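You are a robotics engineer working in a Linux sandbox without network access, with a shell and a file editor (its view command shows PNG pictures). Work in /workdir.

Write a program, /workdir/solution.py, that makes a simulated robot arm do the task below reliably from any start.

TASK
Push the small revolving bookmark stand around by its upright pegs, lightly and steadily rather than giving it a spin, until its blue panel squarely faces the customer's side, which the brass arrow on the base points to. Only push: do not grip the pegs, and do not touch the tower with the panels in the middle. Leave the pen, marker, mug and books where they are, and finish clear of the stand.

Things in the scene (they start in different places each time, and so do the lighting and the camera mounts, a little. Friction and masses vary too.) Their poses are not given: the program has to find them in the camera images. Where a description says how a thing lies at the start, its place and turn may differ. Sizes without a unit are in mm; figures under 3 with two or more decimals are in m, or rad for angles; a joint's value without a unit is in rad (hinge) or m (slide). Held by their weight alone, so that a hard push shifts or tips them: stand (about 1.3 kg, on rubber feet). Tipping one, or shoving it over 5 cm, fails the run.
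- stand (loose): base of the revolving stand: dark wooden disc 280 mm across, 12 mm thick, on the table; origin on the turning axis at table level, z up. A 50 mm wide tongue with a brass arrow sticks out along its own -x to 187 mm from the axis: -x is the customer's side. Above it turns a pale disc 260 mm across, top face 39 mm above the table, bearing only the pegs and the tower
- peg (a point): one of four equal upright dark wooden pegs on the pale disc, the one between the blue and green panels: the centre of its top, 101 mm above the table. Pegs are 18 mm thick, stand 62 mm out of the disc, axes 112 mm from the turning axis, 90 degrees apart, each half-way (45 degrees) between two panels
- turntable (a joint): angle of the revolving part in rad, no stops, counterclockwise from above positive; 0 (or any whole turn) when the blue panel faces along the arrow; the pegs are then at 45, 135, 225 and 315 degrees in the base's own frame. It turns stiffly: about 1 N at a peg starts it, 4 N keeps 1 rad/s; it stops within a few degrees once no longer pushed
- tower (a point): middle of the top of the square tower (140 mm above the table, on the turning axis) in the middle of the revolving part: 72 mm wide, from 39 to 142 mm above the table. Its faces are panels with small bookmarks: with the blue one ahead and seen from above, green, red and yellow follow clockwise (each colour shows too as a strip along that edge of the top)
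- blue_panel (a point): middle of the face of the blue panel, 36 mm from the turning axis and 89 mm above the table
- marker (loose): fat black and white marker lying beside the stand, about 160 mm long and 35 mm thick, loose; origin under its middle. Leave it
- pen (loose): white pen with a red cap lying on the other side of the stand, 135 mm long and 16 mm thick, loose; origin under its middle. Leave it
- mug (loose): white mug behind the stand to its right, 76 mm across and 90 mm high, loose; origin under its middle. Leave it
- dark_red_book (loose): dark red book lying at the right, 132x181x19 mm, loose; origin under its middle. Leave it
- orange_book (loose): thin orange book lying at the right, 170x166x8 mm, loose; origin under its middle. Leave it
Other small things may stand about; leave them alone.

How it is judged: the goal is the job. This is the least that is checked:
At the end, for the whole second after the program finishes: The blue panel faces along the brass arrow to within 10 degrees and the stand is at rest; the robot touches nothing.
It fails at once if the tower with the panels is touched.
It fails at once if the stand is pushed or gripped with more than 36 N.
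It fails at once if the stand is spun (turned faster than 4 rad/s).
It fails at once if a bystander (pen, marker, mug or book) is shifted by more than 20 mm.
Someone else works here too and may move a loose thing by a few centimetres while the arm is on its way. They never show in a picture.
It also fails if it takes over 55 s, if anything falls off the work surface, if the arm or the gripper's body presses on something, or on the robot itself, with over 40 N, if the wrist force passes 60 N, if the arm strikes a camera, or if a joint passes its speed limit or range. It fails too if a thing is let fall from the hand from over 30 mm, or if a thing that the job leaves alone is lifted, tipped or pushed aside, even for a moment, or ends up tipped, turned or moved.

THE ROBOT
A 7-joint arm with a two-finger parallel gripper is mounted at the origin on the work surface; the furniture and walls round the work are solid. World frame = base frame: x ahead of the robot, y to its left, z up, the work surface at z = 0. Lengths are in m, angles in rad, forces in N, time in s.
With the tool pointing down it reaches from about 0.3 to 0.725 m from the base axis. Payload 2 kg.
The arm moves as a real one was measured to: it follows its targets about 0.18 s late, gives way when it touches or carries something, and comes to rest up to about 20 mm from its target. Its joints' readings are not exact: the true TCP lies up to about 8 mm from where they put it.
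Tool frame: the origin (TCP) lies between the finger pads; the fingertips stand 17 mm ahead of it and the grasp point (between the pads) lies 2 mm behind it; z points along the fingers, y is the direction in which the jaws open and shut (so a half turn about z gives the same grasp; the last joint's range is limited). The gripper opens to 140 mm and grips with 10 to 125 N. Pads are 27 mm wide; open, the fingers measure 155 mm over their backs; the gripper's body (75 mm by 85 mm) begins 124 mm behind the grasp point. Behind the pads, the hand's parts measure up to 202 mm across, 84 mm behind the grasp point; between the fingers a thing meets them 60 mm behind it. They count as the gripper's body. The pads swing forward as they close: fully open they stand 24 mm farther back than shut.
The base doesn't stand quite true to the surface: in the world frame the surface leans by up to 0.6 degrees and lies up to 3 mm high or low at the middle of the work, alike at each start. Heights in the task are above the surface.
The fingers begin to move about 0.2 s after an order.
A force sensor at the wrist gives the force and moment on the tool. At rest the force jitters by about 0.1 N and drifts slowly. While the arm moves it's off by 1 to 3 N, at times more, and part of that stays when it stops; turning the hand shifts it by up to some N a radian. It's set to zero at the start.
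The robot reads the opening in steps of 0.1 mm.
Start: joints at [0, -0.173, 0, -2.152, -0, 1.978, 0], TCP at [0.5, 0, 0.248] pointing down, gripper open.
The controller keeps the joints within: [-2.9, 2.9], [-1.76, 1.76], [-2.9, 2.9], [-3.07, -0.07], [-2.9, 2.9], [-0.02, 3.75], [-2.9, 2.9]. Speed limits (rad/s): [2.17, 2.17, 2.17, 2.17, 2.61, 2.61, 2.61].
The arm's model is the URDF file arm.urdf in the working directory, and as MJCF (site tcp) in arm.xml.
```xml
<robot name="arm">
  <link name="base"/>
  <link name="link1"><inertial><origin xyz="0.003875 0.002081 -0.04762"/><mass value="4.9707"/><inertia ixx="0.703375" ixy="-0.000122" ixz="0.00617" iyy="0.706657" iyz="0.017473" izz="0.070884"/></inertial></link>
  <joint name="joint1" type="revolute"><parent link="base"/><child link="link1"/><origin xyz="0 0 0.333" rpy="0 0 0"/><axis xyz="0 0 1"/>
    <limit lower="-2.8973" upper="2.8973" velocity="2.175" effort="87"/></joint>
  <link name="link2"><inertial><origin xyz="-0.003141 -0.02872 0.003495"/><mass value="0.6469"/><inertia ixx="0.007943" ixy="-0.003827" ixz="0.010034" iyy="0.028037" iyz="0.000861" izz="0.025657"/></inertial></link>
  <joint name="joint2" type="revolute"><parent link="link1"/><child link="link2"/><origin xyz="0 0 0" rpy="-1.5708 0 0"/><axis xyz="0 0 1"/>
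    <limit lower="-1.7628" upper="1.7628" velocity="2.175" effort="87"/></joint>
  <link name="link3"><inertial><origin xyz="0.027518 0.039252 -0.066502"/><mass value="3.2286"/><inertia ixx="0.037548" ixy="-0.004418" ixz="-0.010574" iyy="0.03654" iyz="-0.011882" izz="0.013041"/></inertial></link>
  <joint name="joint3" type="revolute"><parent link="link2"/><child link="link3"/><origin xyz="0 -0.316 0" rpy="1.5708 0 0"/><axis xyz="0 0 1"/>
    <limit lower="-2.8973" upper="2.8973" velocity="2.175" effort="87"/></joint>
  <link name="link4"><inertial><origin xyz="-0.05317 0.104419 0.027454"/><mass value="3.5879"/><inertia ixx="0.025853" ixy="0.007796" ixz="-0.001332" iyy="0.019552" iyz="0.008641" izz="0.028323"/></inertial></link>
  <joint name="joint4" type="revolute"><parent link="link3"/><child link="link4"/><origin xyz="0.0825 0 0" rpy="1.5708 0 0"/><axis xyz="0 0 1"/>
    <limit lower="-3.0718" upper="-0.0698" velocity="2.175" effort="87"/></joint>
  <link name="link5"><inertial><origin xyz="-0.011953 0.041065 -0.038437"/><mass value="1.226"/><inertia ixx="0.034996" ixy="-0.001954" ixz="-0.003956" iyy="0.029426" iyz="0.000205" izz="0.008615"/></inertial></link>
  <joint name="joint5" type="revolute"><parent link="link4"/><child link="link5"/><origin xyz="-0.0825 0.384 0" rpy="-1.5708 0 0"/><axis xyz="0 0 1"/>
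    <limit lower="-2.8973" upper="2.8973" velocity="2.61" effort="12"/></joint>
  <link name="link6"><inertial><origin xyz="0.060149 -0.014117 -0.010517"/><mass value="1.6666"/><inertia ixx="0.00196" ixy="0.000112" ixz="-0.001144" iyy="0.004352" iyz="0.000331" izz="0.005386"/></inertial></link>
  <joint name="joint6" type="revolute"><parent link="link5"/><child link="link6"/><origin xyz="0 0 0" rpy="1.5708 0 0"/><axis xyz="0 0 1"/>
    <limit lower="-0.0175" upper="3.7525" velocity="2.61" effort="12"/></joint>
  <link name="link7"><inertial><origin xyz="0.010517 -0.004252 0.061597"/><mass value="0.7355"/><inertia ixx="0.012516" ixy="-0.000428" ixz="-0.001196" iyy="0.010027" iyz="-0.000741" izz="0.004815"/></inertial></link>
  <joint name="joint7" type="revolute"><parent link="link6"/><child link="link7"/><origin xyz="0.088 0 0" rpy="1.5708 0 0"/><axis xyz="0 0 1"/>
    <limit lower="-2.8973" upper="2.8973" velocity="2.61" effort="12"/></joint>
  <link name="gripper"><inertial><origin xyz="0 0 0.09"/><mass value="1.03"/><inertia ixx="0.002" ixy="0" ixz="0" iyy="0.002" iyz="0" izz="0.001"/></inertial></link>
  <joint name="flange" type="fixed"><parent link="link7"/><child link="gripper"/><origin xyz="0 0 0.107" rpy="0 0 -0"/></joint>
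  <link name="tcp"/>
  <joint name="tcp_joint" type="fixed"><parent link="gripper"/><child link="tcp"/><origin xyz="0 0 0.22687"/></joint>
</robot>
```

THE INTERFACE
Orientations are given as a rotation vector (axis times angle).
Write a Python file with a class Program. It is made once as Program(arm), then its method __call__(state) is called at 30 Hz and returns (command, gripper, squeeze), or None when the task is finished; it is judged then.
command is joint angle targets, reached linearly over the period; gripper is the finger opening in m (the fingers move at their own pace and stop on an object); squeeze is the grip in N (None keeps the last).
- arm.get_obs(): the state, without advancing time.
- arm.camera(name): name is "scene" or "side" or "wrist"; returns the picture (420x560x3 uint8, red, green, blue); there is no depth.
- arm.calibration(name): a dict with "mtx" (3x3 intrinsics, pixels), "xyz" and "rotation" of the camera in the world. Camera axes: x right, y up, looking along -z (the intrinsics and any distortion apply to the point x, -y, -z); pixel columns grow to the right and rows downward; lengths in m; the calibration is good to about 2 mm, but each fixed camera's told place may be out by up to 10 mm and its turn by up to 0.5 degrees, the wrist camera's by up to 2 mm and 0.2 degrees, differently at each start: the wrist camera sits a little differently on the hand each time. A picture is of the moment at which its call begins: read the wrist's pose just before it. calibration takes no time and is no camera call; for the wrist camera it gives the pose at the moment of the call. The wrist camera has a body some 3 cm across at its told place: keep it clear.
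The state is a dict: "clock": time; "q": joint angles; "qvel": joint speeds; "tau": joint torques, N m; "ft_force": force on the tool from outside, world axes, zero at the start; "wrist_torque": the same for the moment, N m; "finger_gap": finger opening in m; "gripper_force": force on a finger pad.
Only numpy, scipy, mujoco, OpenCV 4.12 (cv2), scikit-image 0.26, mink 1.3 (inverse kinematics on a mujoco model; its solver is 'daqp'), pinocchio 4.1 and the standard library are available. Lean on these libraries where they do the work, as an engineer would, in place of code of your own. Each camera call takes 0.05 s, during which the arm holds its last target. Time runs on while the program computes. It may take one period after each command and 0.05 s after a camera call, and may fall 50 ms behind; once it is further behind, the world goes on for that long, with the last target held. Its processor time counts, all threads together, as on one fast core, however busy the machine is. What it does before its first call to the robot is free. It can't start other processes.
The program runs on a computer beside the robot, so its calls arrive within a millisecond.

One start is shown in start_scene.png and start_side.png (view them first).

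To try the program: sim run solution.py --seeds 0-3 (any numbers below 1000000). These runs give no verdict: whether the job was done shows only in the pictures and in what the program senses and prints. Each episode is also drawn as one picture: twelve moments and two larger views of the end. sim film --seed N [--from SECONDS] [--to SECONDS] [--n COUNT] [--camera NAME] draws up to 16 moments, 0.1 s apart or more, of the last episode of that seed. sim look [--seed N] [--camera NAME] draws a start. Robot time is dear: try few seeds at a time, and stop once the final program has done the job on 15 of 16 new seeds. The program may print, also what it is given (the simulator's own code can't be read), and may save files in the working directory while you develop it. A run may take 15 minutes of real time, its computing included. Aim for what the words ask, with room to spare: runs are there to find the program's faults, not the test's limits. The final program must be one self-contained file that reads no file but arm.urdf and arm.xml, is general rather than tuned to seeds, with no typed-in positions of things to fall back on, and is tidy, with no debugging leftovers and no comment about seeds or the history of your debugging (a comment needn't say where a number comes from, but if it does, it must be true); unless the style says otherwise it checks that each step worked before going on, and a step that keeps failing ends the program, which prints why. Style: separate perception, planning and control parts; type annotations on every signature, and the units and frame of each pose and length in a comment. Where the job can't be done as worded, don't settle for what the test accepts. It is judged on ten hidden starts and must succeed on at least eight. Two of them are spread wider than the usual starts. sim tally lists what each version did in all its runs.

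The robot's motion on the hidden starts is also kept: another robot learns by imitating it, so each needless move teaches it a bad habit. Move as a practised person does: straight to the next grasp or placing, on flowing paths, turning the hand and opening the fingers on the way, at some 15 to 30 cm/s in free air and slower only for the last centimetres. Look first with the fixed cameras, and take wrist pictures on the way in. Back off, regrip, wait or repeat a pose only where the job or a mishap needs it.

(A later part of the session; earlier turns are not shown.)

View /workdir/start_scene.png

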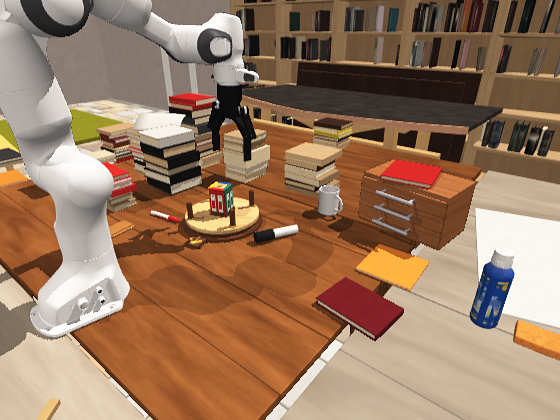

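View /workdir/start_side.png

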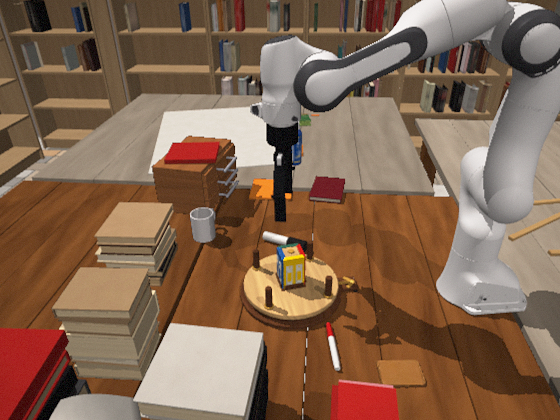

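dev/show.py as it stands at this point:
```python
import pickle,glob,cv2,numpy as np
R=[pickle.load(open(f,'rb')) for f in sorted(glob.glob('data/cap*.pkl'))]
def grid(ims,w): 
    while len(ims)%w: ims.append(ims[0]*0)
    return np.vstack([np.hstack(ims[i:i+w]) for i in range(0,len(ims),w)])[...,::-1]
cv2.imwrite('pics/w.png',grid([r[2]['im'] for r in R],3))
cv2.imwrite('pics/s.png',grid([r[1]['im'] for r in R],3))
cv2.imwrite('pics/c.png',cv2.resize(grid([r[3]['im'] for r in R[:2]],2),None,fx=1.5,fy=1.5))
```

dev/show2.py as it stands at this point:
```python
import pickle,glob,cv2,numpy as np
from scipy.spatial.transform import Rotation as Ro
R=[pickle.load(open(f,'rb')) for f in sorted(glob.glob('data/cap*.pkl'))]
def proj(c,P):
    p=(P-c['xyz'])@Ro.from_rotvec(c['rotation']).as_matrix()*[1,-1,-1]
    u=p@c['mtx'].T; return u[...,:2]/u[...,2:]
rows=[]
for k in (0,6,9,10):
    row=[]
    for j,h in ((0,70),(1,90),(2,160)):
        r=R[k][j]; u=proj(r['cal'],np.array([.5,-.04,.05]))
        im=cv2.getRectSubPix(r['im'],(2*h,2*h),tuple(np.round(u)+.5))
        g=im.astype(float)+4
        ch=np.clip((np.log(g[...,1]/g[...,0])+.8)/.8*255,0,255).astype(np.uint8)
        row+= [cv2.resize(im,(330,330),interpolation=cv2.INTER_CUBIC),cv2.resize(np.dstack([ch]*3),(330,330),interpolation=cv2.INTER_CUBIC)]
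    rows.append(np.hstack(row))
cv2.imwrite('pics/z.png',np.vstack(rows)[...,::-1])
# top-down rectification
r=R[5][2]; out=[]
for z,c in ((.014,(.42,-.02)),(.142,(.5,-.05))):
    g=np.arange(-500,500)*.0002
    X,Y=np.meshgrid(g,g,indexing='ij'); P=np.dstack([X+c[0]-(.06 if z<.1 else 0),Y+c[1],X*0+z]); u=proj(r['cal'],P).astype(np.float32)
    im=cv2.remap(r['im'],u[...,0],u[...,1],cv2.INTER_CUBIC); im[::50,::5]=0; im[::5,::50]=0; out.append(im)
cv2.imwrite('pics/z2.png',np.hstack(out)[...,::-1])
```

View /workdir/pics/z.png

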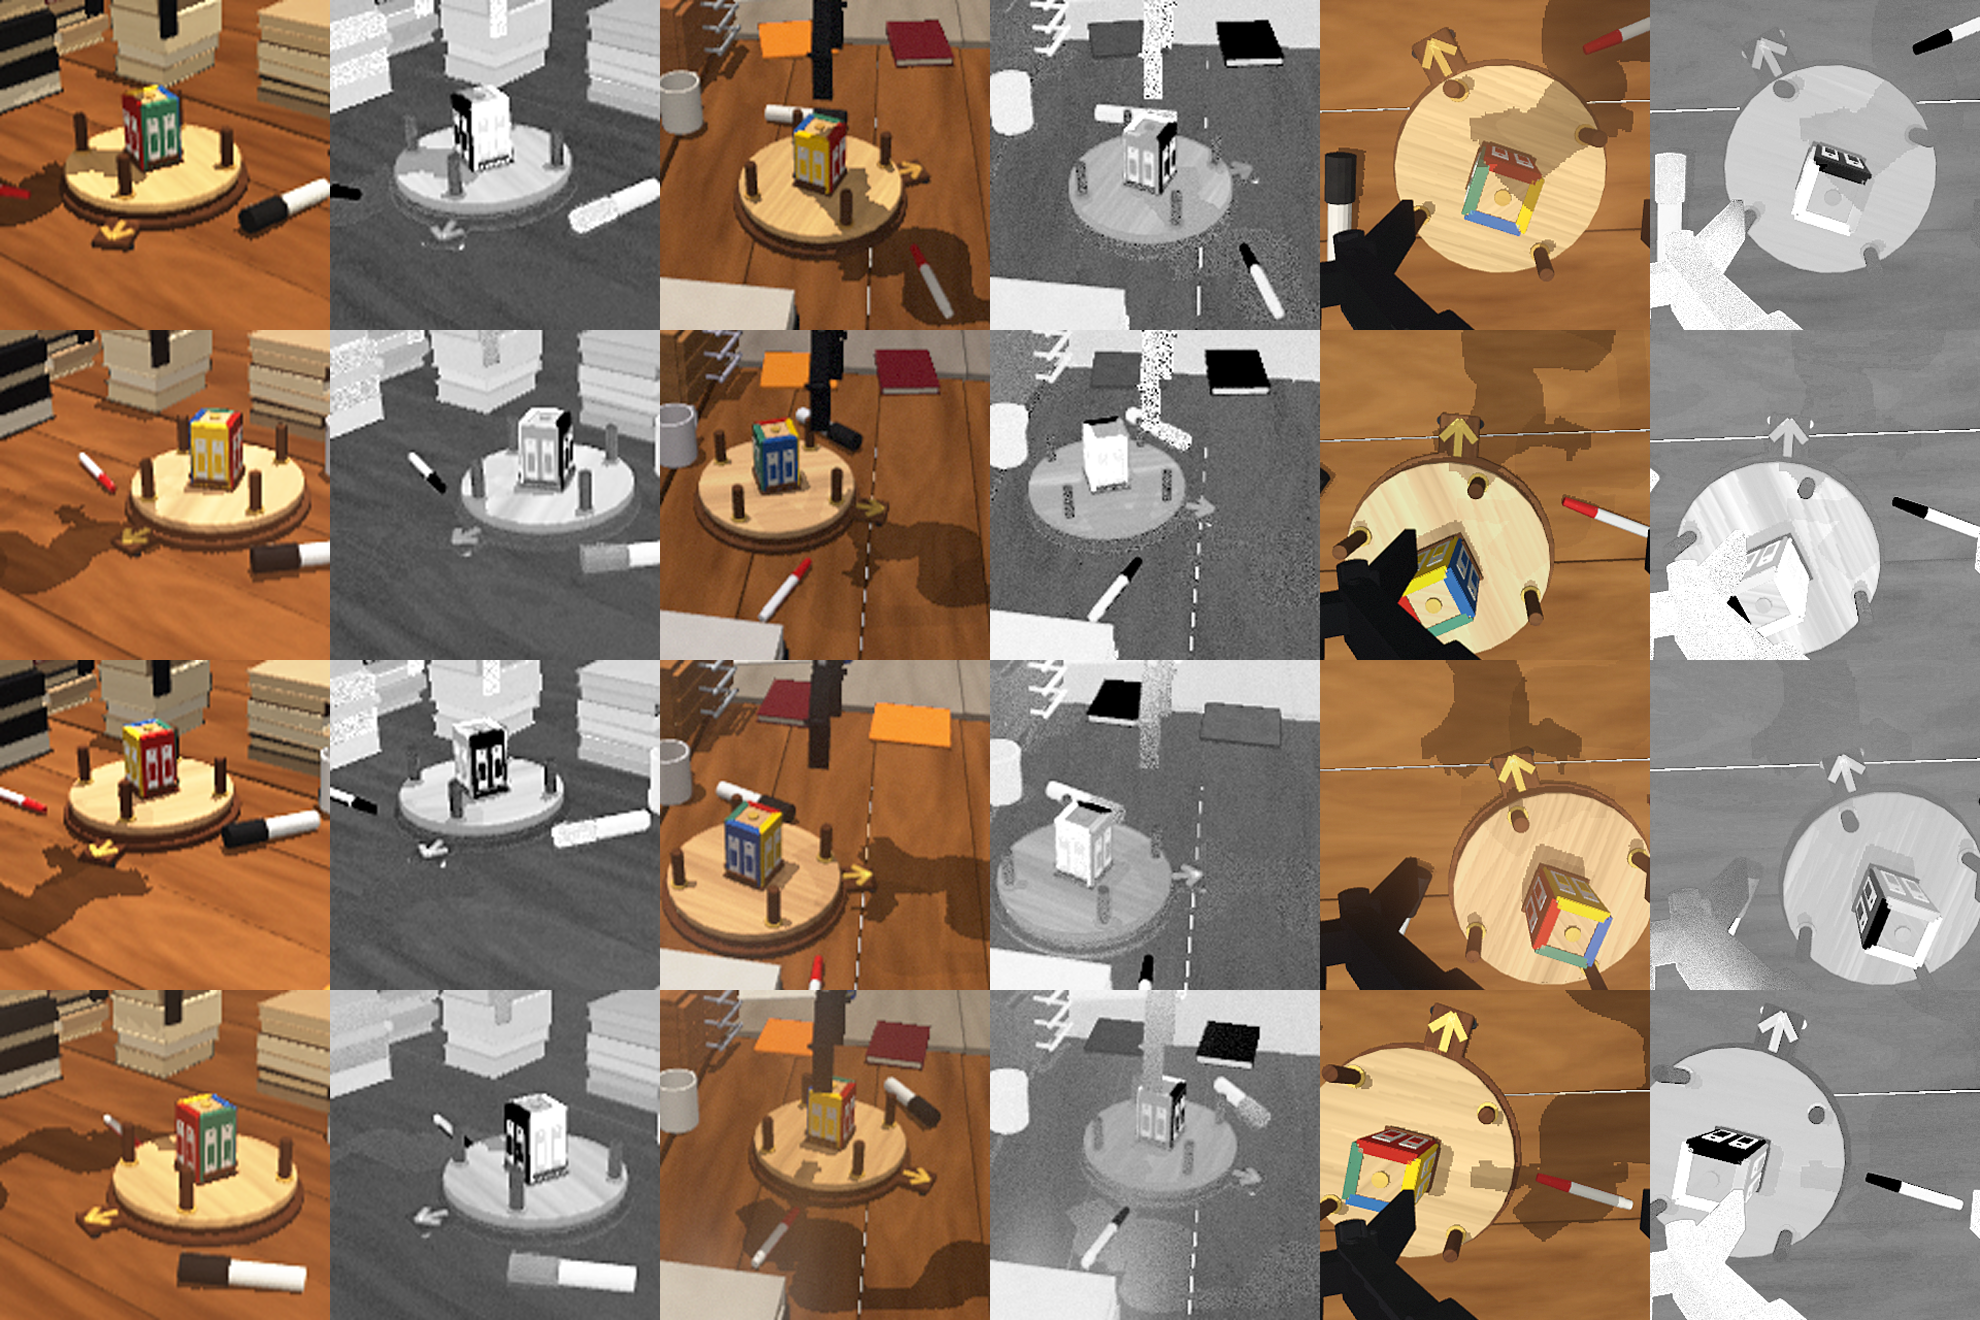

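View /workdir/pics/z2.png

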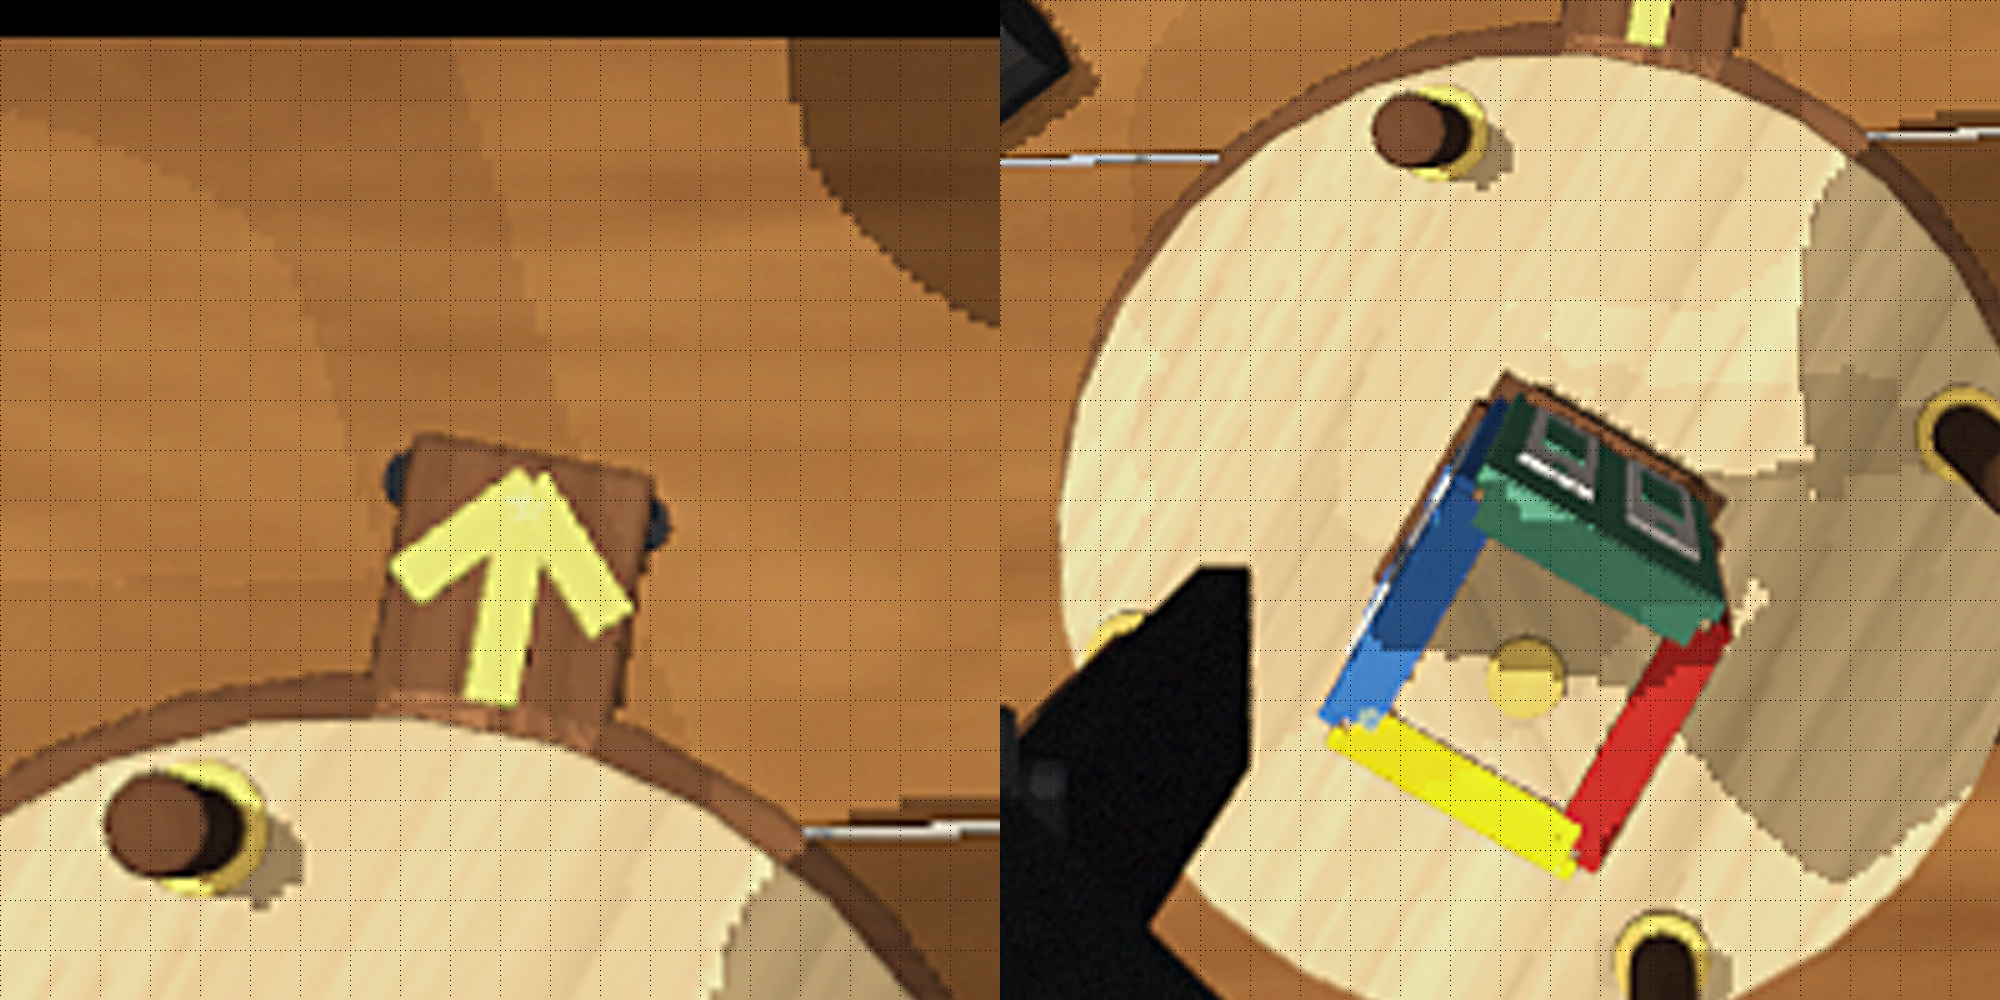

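```bash
cd /workdir; cat > dev/p0_head.py <<'E'
"""Turn the revolving bookmark stand until its blue panel faces along the brass arrow.

The shut fingers come down behind one peg and push it round in a single arc, while the
wrist camera keeps track of the stand. Lengths are in m, angles in rad, times in s and
forces in N. Poses are in the world (robot base) frame unless a comment says otherwise;
bearings are counterclockwise from world +x, seen from above.
"""
from __future__ import annotations

from collections import deque
from dataclasses import dataclass, replace
from typing import Any, Callable, Generator, Optional

import cv2
import mink
import mujoco
import numpy as np
from scipy.optimize import least_squares
from scipy.spatial.transform import Rotation

Array = np.ndarray
State = dict[str, Any]
Command = tuple[Array, float, float]  # joint targets (rad), finger opening (m), squeeze (N)

# The stand: radii (m) from its turning axis, heights (m) above the table.
DISC_RADIUS = 0.130
DISC_TOP = 0.039
DISC_BOTTOM = 0.025
PEG_ORBIT = 0.112
PEG_RADIUS = 0.009
PEG_TOP = 0.101
PEG_BEARINGS = np.pi / 4 + np.arange(4) * np.pi / 2  # rad, from the blue panel's normal
TOWER_HALF_WIDTH = 0.036
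TOWER_TOP = 0.142
ARROW_HEIGHT = 0.018
ARROW_HALF_WIDTH = 0.005
# Centre lines of the arrow's shaft and two barbs: (along, across) the arrow from the axis, m.
ARROW_STROKES = np.array([[[0.138, 0.000], [0.162, 0.000]],
                          [[0.156, 0.019], [0.168, 0.009]],
                          [[0.156, -0.019], [0.168, -0.009]]])
PANEL_HUES = np.radians([217.0, 155.0, 0.0, 52.0])  # blue, green, red, yellow: clockwise

# The hand, in the tool frame (m).
FINGERTIP_AHEAD = 0.017
REACH = (0.28, 0.725)  # m from the base axis, tool pointing down


class StepFailed(Exception):
    """A step did not work; the message says why."""


def wrap(angle: Array | float) -> Array | float:
    """The same angle within [-pi, pi), rad."""
    return (angle + np.pi) % (2 * np.pi) - np.pi


def radial(bearing: Array | float) -> Array:
    """Horizontal unit vectors (..., 3) along the given bearings (rad)."""
    return np.stack([np.cos(bearing), np.sin(bearing), np.zeros_like(bearing)], axis=-1)


def tangential(bearing: Array | float) -> Array:
    """Horizontal unit vectors (..., 3) a quarter turn counterclockwise of the bearings (rad)."""
    return radial(bearing + np.pi / 2)


UP = np.array([0.0, 0.0, 1.0])


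@dataclass(frozen=True)
class Stand:
    """Where the stand is and how it is turned."""

    centre: Array  # m, world: the turning axis at table level
    blue: float  # rad, world bearing of the blue panel's normal
    arrow: float  # rad, world bearing of the brass arrow

    @property
    def turn_left(self) -> float:
        """The shortest turn that finishes the job, rad, counterclockwise positive."""
        return float(wrap(self.arrow - self.blue))


@dataclass(frozen=True)
class Hand:
    """The hand as the joint readings give it."""

    position: Array  # m, world: the TCP
    rotation: Array  # 3x3, tool frame to world
    gap: float  # m between the pads


E
cat > dev/p1_perc.py <<'E'
# ======================================================================================
# Perception
# ======================================================================================

def hand_hulls(hand: Hand) -> list[Array]:
    """Corner points (m, world) of convex shapes that together cover the hand."""
    inner = hand.gap / 2
    tip = FINGERTIP_AHEAD - 0.024 * (hand.gap / 0.14) ** 2
    # Each outline: half thickness along tool x, then corners (y, z), all m in the tool frame.
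    outlines = [(0.014, [(inner, tip), (inner + 0.008, tip), (inner + 0.022, tip - 0.045),
                         (inner + 0.022, tip - 0.075), (inner, tip - 0.075)]),
                (0.019, [(inner, tip - 0.062), (inner + 0.040, tip - 0.055),
                         (0.068 + inner / 2, -0.140), (0.0, -0.140)]),
                (0.040, [(0.0, -0.122), (0.045, -0.122), (0.045, -0.330), (0.0, -0.330)])]
    return [hand.position + np.array([(x, side * y, z) for x in (-half, half) for y, z in corners])
            @ hand.rotation.T for half, corners in outlines for side in (-1, 1)]


class View:
    """One picture, as maps that can be sampled at world points; the hand is blanked out."""

    def __init__(self, image: Array, calibration: dict[str, Array], hand: Hand) -> None:
        self.origin = np.asarray(calibration["xyz"], float)  # m, world
        axes = Rotation.from_rotvec(calibration["rotation"]).as_matrix() * [1, -1, -1]
        self._projection = axes @ np.asarray(calibration["mtx"], float).T
        self._focal = float(calibration["mtx"][0][0])  # pixels
        self.image = image
        hidden = np.zeros(image.shape[:2], np.uint8)
        for hull in hand_hulls(hand):
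            if ((hull - self.origin) @ self._projection[:, 2]).min() > 0.005:
                outline = cv2.convexHull(np.round(self.project(hull)).astype(np.int32))
                cv2.fillConvexPoly(hidden, outline, 1)
        hidden = cv2.dilate(hidden, np.ones((5, 5), np.uint8)).astype(bool)
        red, green = (cv2.GaussianBlur(cv2.log(image[..., channel].astype(np.float32) + 6.0),
                                       (3, 3), 0.6) for channel in (0, 1))
        green[hidden] = np.nan
        self.light = green  # log brightness: the pegs are darker than what is behind them
        self.tint = green - red  # blind to shadows: pale wood and brass exceed brown wood

    def project(self, points: Array) -> Array:
        """Pixels (..., 2) of world points (..., 3), m."""
        rays = (points - self.origin) @ self._projection
        return rays[..., :2] / np.maximum(rays[..., 2:], 1e-3)

    def pixel_size(self, point: Array) -> float:
        """Width (m) of a pixel at the distance of a world point (m)."""
        return float(np.linalg.norm(point - self.origin)) / self._focal

    @staticmethod
    def read(plane: Array, pixels: Array) -> Array:
        """Values of a map at pixels (rows, columns, 2); NaN outside the picture."""
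        return cv2.remap(plane, pixels.astype(np.float32), None, cv2.INTER_LINEAR,
                         borderMode=cv2.BORDER_CONSTANT, borderValue=(np.nan,) * 3)

    def contrast(self, plane: Array, high: Array, low: Array, full: float) -> Array:
        """How clearly, from -1 to 1, a map is greater at the points high than at low (m, world)."""
        step = self.read(plane, self.project(high)) - self.read(plane, self.project(low))
        return np.clip(step / full, -1.0, 1.0)

    def behind_column(self, points: Array, foot: Array, radius: float, top: float) -> Array:
        """Which world points (m) an upright cylinder on foot (m, world) hides from the camera."""
        sight = self.origin - points
        to_axis = (foot - points)[..., :2]
        at_top = (foot[2] + top - points[..., 2]) / sight[..., 2]
        nearest = (to_axis * sight[..., :2]).sum(-1) / ((sight[..., :2] ** 2).sum(-1) + 1e-9)
        nearest = np.clip(nearest, 0.0, np.maximum(at_top, 0.0))
        return np.linalg.norm(to_axis - nearest[..., None] * sight[..., :2], axis=-1) < radius


@dataclass(frozen=True)
class Edges:
    """Points on an outline of the stand, seen as a step in one of a view's maps."""

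    points: Array  # (..., n, 3) m, world
    uphill: Array  # (..., n, 3) unit vectors across the outline, towards the map's greater side


def rim_edges(view: View, centre: Array) -> Edges:
    """Silhouette of the pale disc about a centre (m, world)."""
    outward = radial(np.linspace(0.0, 2 * np.pi, 72, endpoint=False))
    faces_camera = outward @ (view.origin - centre) > DISC_RADIUS
    height = np.where(faces_camera, DISC_BOTTOM, DISC_TOP)
    return Edges(centre + DISC_RADIUS * outward + height[:, None] * UP, -outward)


def peg_edges(view: View, centre: Array, blue: Array | float) -> Edges:
    """Both sides of the four pegs, for one or many bearings of the blue panel (rad)."""
    feet = centre + PEG_ORBIT * radial(np.add.outer(blue, PEG_BEARINGS))
    across = np.cross(UP, view.origin - feet)
    across /= np.linalg.norm(across, axis=-1, keepdims=True) + 1e-9
    heights = np.linspace(DISC_TOP + 0.008, PEG_TOP - 0.004, 6)
    uphill = np.concatenate([across, -across] * len(heights), axis=-2)
    axes = np.concatenate([feet + height * UP for height in heights for _ in range(2)], axis=-2)
    return Edges(axes + PEG_RADIUS * uphill, uphill)


def arrow_edges(centre: Array, arrow: Array | float) -> Edges:
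    """Both sides of the arrow's strokes, for one or many bearings of the arrow (rad)."""
    spots, inwards = [], []  # (along, across) the arrow, m
    for start, end in ARROW_STROKES:
        normal = np.array([start[1] - end[1], end[0] - start[0]]) / np.linalg.norm(end - start)
        for side in (-1, 1):
            spots.append(np.linspace(start, end, 5) + side * ARROW_HALF_WIDTH * normal)
            inwards.append(np.tile(-side * normal, (5, 1)))
    axes = np.stack([radial(arrow), tangential(arrow)], axis=-2)
    return Edges(centre + np.vstack(spots) @ axes + ARROW_HEIGHT * UP, np.vstack(inwards) @ axes)


def edge_scores(view: View, plane: Array, edges: Edges, span: float, full: float) -> Array:
    """Contrast from span (m) either side of each edge point; NaN where it is not in view."""
    return view.contrast(plane, edges.points + span * edges.uphill,
                         edges.points - span * edges.uphill, full)


def behind_tower(view: View, points: Array, centre: Array) -> Array:
    """Which world points (m) the tower may hide."""
    return view.behind_column(points, centre, 1.35 * TOWER_HALF_WIDTH, TOWER_TOP)


def rim_scores(view: View, centres: Array, span: float) -> Array:
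    """Share of the disc's rim that shows about each candidate centre (n, 3), m, world."""
    middle = centres.mean(axis=0)
    rim = rim_edges(view, middle)
    moved = Edges(rim.points + (centres - middle)[:, None], rim.uphill)
    scores = edge_scores(view, view.tint, moved, span, 0.12)
    return np.nan_to_num(scores).mean(axis=1)


def peg_scores(view: View, centre: Array, bearings: Array) -> Array:
    """How well the pegs show for each candidate bearing (rad) of the blue panel."""
    edges = peg_edges(view, centre, bearings)
    scores = edge_scores(view, view.light, edges, 0.8 * PEG_RADIUS, 0.6)
    return np.nan_to_num(scores * ~behind_tower(view, edges.points, centre)).mean(axis=1)


def arrow_scores(view: View, centre: Array, bearings: Array) -> Array:
    """How well the arrow shows at each candidate bearing (rad)."""
    edges = arrow_edges(centre, bearings)
    scores = np.minimum(edge_scores(view, view.tint, edges, ARROW_HALF_WIDTH, 0.15),
                        edge_scores(view, view.light, edges, ARROW_HALF_WIDTH, 0.4))
    return np.nan_to_num(scores).mean(axis=1)


def colour_scores(view: View, centre: Array, bearings: Array) -> Array:
    """How well the tower's colours agree with each candidate bearing (rad) of the blue panel."""
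    # (out from the axis, sideways, height) in m: the strip on top first, then the panel.
    spots = np.array([(0.030, side, TOWER_TOP) for side in np.linspace(-0.02, 0.02, 7)]
                     + [(TOWER_HALF_WIDTH, side, height) for side in (-0.028, 0.0, 0.028)
                        for height in (0.06, 0.08, 0.10, 0.12)])
    total = np.zeros(len(bearings))
    for index, hue in enumerate(PANEL_HUES):
        normal = bearings - index * np.pi / 2
        axes = np.stack([radial(normal), tangential(normal), np.tile(UP, (len(normal), 1))], axis=1)
        pixels = view.project(centre + spots @ axes)
        rgb = cv2.remap(view.image, pixels.astype(np.float32), None, cv2.INTER_LINEAR)
        hsv = cv2.cvtColor(rgb.astype(np.float32) / 255, cv2.COLOR_RGB2HSV)
        facing = radial(normal) @ (view.origin - centre) > 2 * TOWER_HALF_WIDTH
        shown = ((spots[:, 2] == TOWER_TOP) | facing[:, None]) & np.isfinite(view.read(view.light, pixels))
        likeness = np.exp(-(wrap(np.radians(hsv[..., 0]) - hue) / 0.3) ** 2)
        total += (likeness * shown * (hsv[..., 1] > 0.25)).mean(axis=1)
    return total / len(PANEL_HUES)


def grid(middle: Array, half_width: float, step: float) -> Array:
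    """A level square of points (n, 3) about middle, all m, world."""
    offsets = np.arange(-half_width, half_width + step / 2, step)
    return middle + np.stack(np.meshgrid(offsets, offsets, [0.0]), axis=-1).reshape(-1, 3)


def find_centre(view: View, near: Array, half_width: float) -> Array:
    """The likeliest centre of the disc within half_width (m) of near (m, world)."""
    for width, step, span in ((half_width, 0.008, 0.008), (0.008, 0.002, 0.004)):
        centres = grid(near, width, step)
        near = centres[np.argmax(rim_scores(view, centres, span))]
    return near


def match_edges(view: View, plane: Array, edges: Edges, usable: Array,
                span: float, least: float) -> tuple[Array, Array, Array]:
    """Look across each usable edge point, span (m) either way, for a step of at least least.

    Returns the indices of the points matched, the pixels of their steps and the unit
    normals of the outline there, in the picture.
    """
    pixels = view.project(edges.points)
    sight = edges.points - view.origin
    upright = np.abs((sight * edges.uphill).sum(-1)) < 1e-6
    along = np.where(upright[:, None], np.cross(sight, edges.uphill), np.cross(UP, edges.uphill))
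    along /= np.linalg.norm(along, axis=-1, keepdims=True)
    normals = (view.project(edges.points + 1e-3 * along) - pixels)[:, ::-1] * [1, -1]
    uphill = view.project(edges.points + 1e-3 * edges.uphill) - pixels
    normals *= np.sign((normals * uphill).sum(-1, keepdims=True))
    normals /= np.linalg.norm(normals, axis=-1, keepdims=True) + 1e-9
    count = int(np.ceil(2 * span / view.pixel_size(edges.points.mean(axis=0)))) + 3
    offsets = 0.5 * np.arange(-count, count + 1)  # pixels
    profile = view.read(plane, pixels[:, None] + offsets[:, None] * normals[:, None])
    steps = profile[:, 4:] - profile[:, :-4]
    usable = usable & np.isfinite(steps).all(axis=1)
    steps = np.nan_to_num(steps)
    rows, peak = np.arange(len(steps)), 1 + np.argmax(steps[:, 1:-1], axis=1)
    before, at, after = (steps[rows, peak + shift] for shift in (-1, 0, 1))
    found = np.flatnonzero(usable & (at > least) & (at >= before) & (at >= after))
    shift = offsets[peak + 2] + 0.25 * (after - before) / np.maximum(2 * at - before - after, 1e-6)
    return found, (pixels + shift[:, None] * normals)[found], normals[found]


@dataclass(frozen=True)
class Sighting:
    """The stand as one picture shows it, with how many edge points bear out each part."""

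    stand: Stand
    rim_points: int
    peg_points: int
    arrow_points: int

    @property
    def has_disc(self) -> bool:
        return self.rim_points >= 16

    @property
    def has_pegs(self) -> bool:
        return self.has_disc and self.peg_points >= 8

    @property
    def has_arrow(self) -> bool:
        return self.has_disc and self.arrow_points >= 14


def fit_stand(view: View, guess: Stand, height_doubt: float) -> Sighting:
    """Fit the stand's outlines to a picture, from a guess good to a few mm.

    height_doubt (m) is how far the guess's height may be out.
    """
    def outlines(pose: Array) -> list[Edges]:
        return [rim_edges(view, pose[:3]), peg_edges(view, pose[:3], pose[3]),
                arrow_edges(pose[:3], pose[4])]

    def misses(pose: Array) -> list[Array]:
        return [((view.project(edges.points[found]) - pixels) * normals).sum(-1)
                for edges, (found, pixels, normals) in zip(outlines(pose), matches)]

    first = np.array([*guess.centre, guess.blue, guess.arrow])  # m, m, m, rad, rad; world
    doubt = np.array([0.02, 0.02, height_doubt, 0.2, 0.2])
    pose = first
    for span in (0.006, 0.003):
        matches = [match_edges(view, plane, edges, ~behind_tower(view, edges.points, pose[:3]), span, least)
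                   for edges, plane, least in zip(outlines(pose), (view.tint, view.light, view.tint),
                                                  (0.05, 0.15, 0.05))]
        pose = least_squares(lambda trial: np.concatenate([*misses(trial), (trial - first) / doubt]),
                             pose, loss="cauchy", f_scale=0.7, x_scale=doubt, xtol=1e-3, ftol=1e-3,
                             max_nfev=6).x
    counts = [int((np.abs(miss) < 1.2).sum()) for miss in misses(pose)]
    return Sighting(Stand(pose[:3], float(pose[3]), float(pose[4])), *counts)


def survey(fixed: list[View], wrist: View, near: Optional[Array]) -> Stand:
    """Find the stand with all cameras: anywhere in reach, or close to near (m, world)."""
    views = [*fixed, wrist]
    if near is None:
        centres = grid(np.zeros(3), REACH[1], 0.014)
        distance = np.linalg.norm(centres, axis=1)
        centres = centres[(centres[:, 0] > np.abs(centres[:, 1])) & (distance > REACH[0]) & (distance < REACH[1])]
        near = centres[np.argmax(sum(rim_scores(view, centres, 0.016) for view in views))]
        half_width = 0.032
    else:
        half_width = 0.064
    # Each camera's calibration is out in its own way, so each keeps its own centre.
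    centres = [find_centre(view, near, half_width) for view in views]
    bearings = np.radians(np.arange(0.0, 360.0, 2.0))
    quarter = bearings[:len(bearings) // 4]
    pegs = quarter[np.argmax(sum(peg_scores(v, c, quarter) for v, c in zip(views, centres)))]
    choices = pegs + np.arange(4) * np.pi / 2
    colours = sum(colour_scores(v, c, choices) for v, c in zip(views, centres))
    arrows = sum(arrow_scores(v, c, bearings) for v, c in zip(views, centres))
    blue, arrow = choices[np.argmax(colours)], bearings[np.argmax(arrows)]
    sightings = [fit_stand(view, Stand(centre, blue, arrow), 0.005) for view, centre in zip(views, centres)]
    return sightings, colours, arrows
E
cat > dev/tp.py <<'E'
import pickle,glob,time
exec(open('dev/p0_head.py').read()+open('dev/p1_perc.py').read())
cv2.setNumThreads(1)
m=mujoco.MjModel.from_xml_path('arm.xml'); d=mujoco.MjData(m)
def hand(o):
    d.qpos[:]=o['q']; mujoco.mj_kinematics(m,d); return Hand(d.site_xpos[0].copy(),d.site_xmat[0].reshape(3,3).copy(),o['finger_gap'])
def draw(v,s,size=420,h=None,full=False):
    im=v.image.copy(); bad=~np.isfinite(v.light); im[bad]=im[bad]//2+np.array([0,0,100],np.uint8)
    c=v.project(s.centre+.05*UP); h=.22/v.pixel_size(s.centre); 
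    if full: c=np.array([280,210]); h=280
    k=size/2/h
    A=np.array([[k,0,size/2-k*c[0]],[0,k,size/2-k*c[1]]]); o=cv2.warpAffine(im,A,(size,size),flags=cv2.INTER_CUBIC)
    for P,col in ((rim_edges(v,s.centre).points,(0,255,255)),(peg_edges(v,s.centre,s.blue).points,(0,255,0)),(arrow_edges(s.centre,s.arrow).points,(255,0,255)),(s.centre+UP*.142+np.linspace(0,.03,8)[:,None]*radial(s.blue),(0,0,255))):
        for u in v.project(P): cv2.circle(o,tuple(int(x) for x in np.round((A@[*u,1])*8)),7,col,-1,cv2.LINE_AA,3)
    return o
def mosaic(ims,w,f):
    while len(ims)%w: ims.append(ims[0]*0)
    cv2.imwrite(f,np.vstack([np.hstack(ims[i:i+w]) for i in range(0,len(ims),w)])[...,::-1])
if __name__=='__main__':
  ims=[]
  for f in sorted(glob.glob('data/cap*.pkl')):
    R=pickle.load(open(f,'rb')); t=time.process_time()
    V=[View(r['im'],r['cal'],hand(r['obs'])) for r in R[:3]]; t1=time.process_time()
    S,col,ar=survey(V[:2],V[2],None); print(f,'t %.3f %.3f'%(t1-t,time.process_time()-t1),col.round(2),ar.max().round(2),np.sort(ar)[-12].round(2))
    for v,s in zip(V,S):
        print('   ',(s.stand.centre*1e3).round(1),np.degrees([s.stand.blue,s.stand.arrow]).round(1),s.rim_points,s.peg_points,s.arrow_points); ims.append(draw(v,s.stand,500))
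    if len(R)>3:
        r=R[3]; v=View(r['im'],r['cal'],hand(r['obs'])); cv2.imwrite('pics/h.png',draw(v,S[2].stand,1000,full=True)[...,::-1])
  mosaic(ims[:3]+ims[9:12]+ims[18:21]+ims[27:30],3,'pics/z.png')
E
OMP_NUM_THREADS=1 python dev/tp.py
```

View /workdir/pics/z.png

View /workdir/pics/h.png

```text
data/cap00.pkl t 0.052 0.467 [0.07 0.03 0.   0.94] 0.7 -0.0
    [ 5.123e+02 -8.600e+00 -3.000e-01] [339.5 205.9] 58 35 22
    [ 5.052e+02 -1.370e+01 -5.000e-01] [339.1 204.5] 60 38 18
    [514.9 -21.6   2.3] [341.8 207.4] 58 26 26
data/cap01.pkl t 0.016 0.433 [1.1  0.06 0.08 0.01] 0.89 0.16
    [568.4  42.2   3.9] [ 48.7 152.4] 57 48 17
    [559.3  47.4 -10.1] [ 48.9 152.3] 58 35 22
    [568.6  34.9   1. ] [ 50.6 154.7] 49 25 29
data/cap02.pkl t 0.017 0.370 [0.91 0.03 0.12 0.03] 1.31 0.04
    [ 452.9 -132.9    1.7] [  1.2 157.6] 57 32 26
    [ 468.5 -133.    -8.8] [  1.4 156. ] 58 42 19
    [ 468.4 -151.4    5.8] [  2.9 157.9] 56 42 28
data/cap03.pkl t 0.017 0.463 [0.09 0.03 0.81 0.03] 1.26 -0.07
    [ 514.6 -149.8   -4.5] [266.3 185. ] 58 24 25
    [ 513.2 -154.     9.5] [264.8 183. ] 61 40 20
    [ 525.  -165.4    4.8] [266.7 186.4] 38 28 24
data/cap04.pkl t 0.017 0.410 [1.01 0.09 0.05 0.03] 2.04 -0.03
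    [571.8  41.6  -1.4] [  2.5 157.7] 56 35 19
    [577.3  34.3  -8.7] [  2.4 156.7] 45 48 24
    [581.2  27.8  -0.8] [  4.6 158.4] 48 36 28
data/cap05.pkl t 0.015 0.240 [0.09 0.04 1.   0.09] 1.52 -0.11
    [531.2 -33.3  -4.4] [238.5 168.7] 56 42 25
    [529.2 -41.4  -3. ] [238.1 166.9] 59 34 24
    [534.2 -47.1   1.2] [240.5 169.5] 50 33 29
data/cap06.pkl t 0.011 0.259 [0.06 0.93 0.04 0.03] 0.79 0.05
    [588.3 -70.5   4.6] [112.7 173.3] 55 42 18
    [ 5.828e+02 -7.800e+01  3.000e-01] [112.1 171.7] 59 39 17
    [592.6 -87.9   4.2] [114.  174.8] 40 26 19
data/cap07.pkl t 0.009 0.233 [0.05 0.1  0.06 0.92] 1.28 -0.05
    [504.  -53.6  -2.9] [295.  164.4] 58 42 21
    [ 5.079e+02 -5.250e+01 -5.000e-01] [295.4 163.9] 59 42 25
    [513.4 -65.    3.1] [297.  166.3] 53 33 28
data/cap08.pkl t 0.011 0.228 [0.09 0.85 0.1  0.05] 1.36 0.07
    [592.7  67.5  -2.1] [107.5 196.5] 59 35 20
    [576.9  60.4   8. ] [106.9 196.7] 46 40 23
    [586.6  59.4   2. ] [109.  198.5] 45 28 24
data/cap09.pkl t 0.014 0.363 [0.99 0.05 0.02 0.04] 1.11 0.13
    [588.7  63.2   4.7] [ 69.  196.9] 58 35 16
    [590.6  66.1 -15. ] [ 68.9 197.2] 45 35 25
    [592.8  48.2   0. ] [ 70.5 197.9] 45 22 18
data/cap10.pkl t 0.014 0.374 [0.05 0.03 0.02 0.87] 1.04 -0.02
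    [ 505.1 -115.     5.7] [342.5 160. ] 56 28 20
    [ 497.  -112.4   -4.6] [343.  159.4] 56 42 22
    [ 5.074e+02 -1.342e+02  2.000e-01] [344.4 162.3] 39 29 20
data/cap11.pkl t 0.015 0.376 [0.07 0.02 0.84 0.03] 1.67 -0.07
    [525.  -90.9  -7.9] [246.8 154.5] 55 33 23
    [543.5 -94.7   4.4] [246.8 152.7] 56 29 19
    [ 539.6 -101.9    3.1] [247.7 154.8] 49 18 28
```

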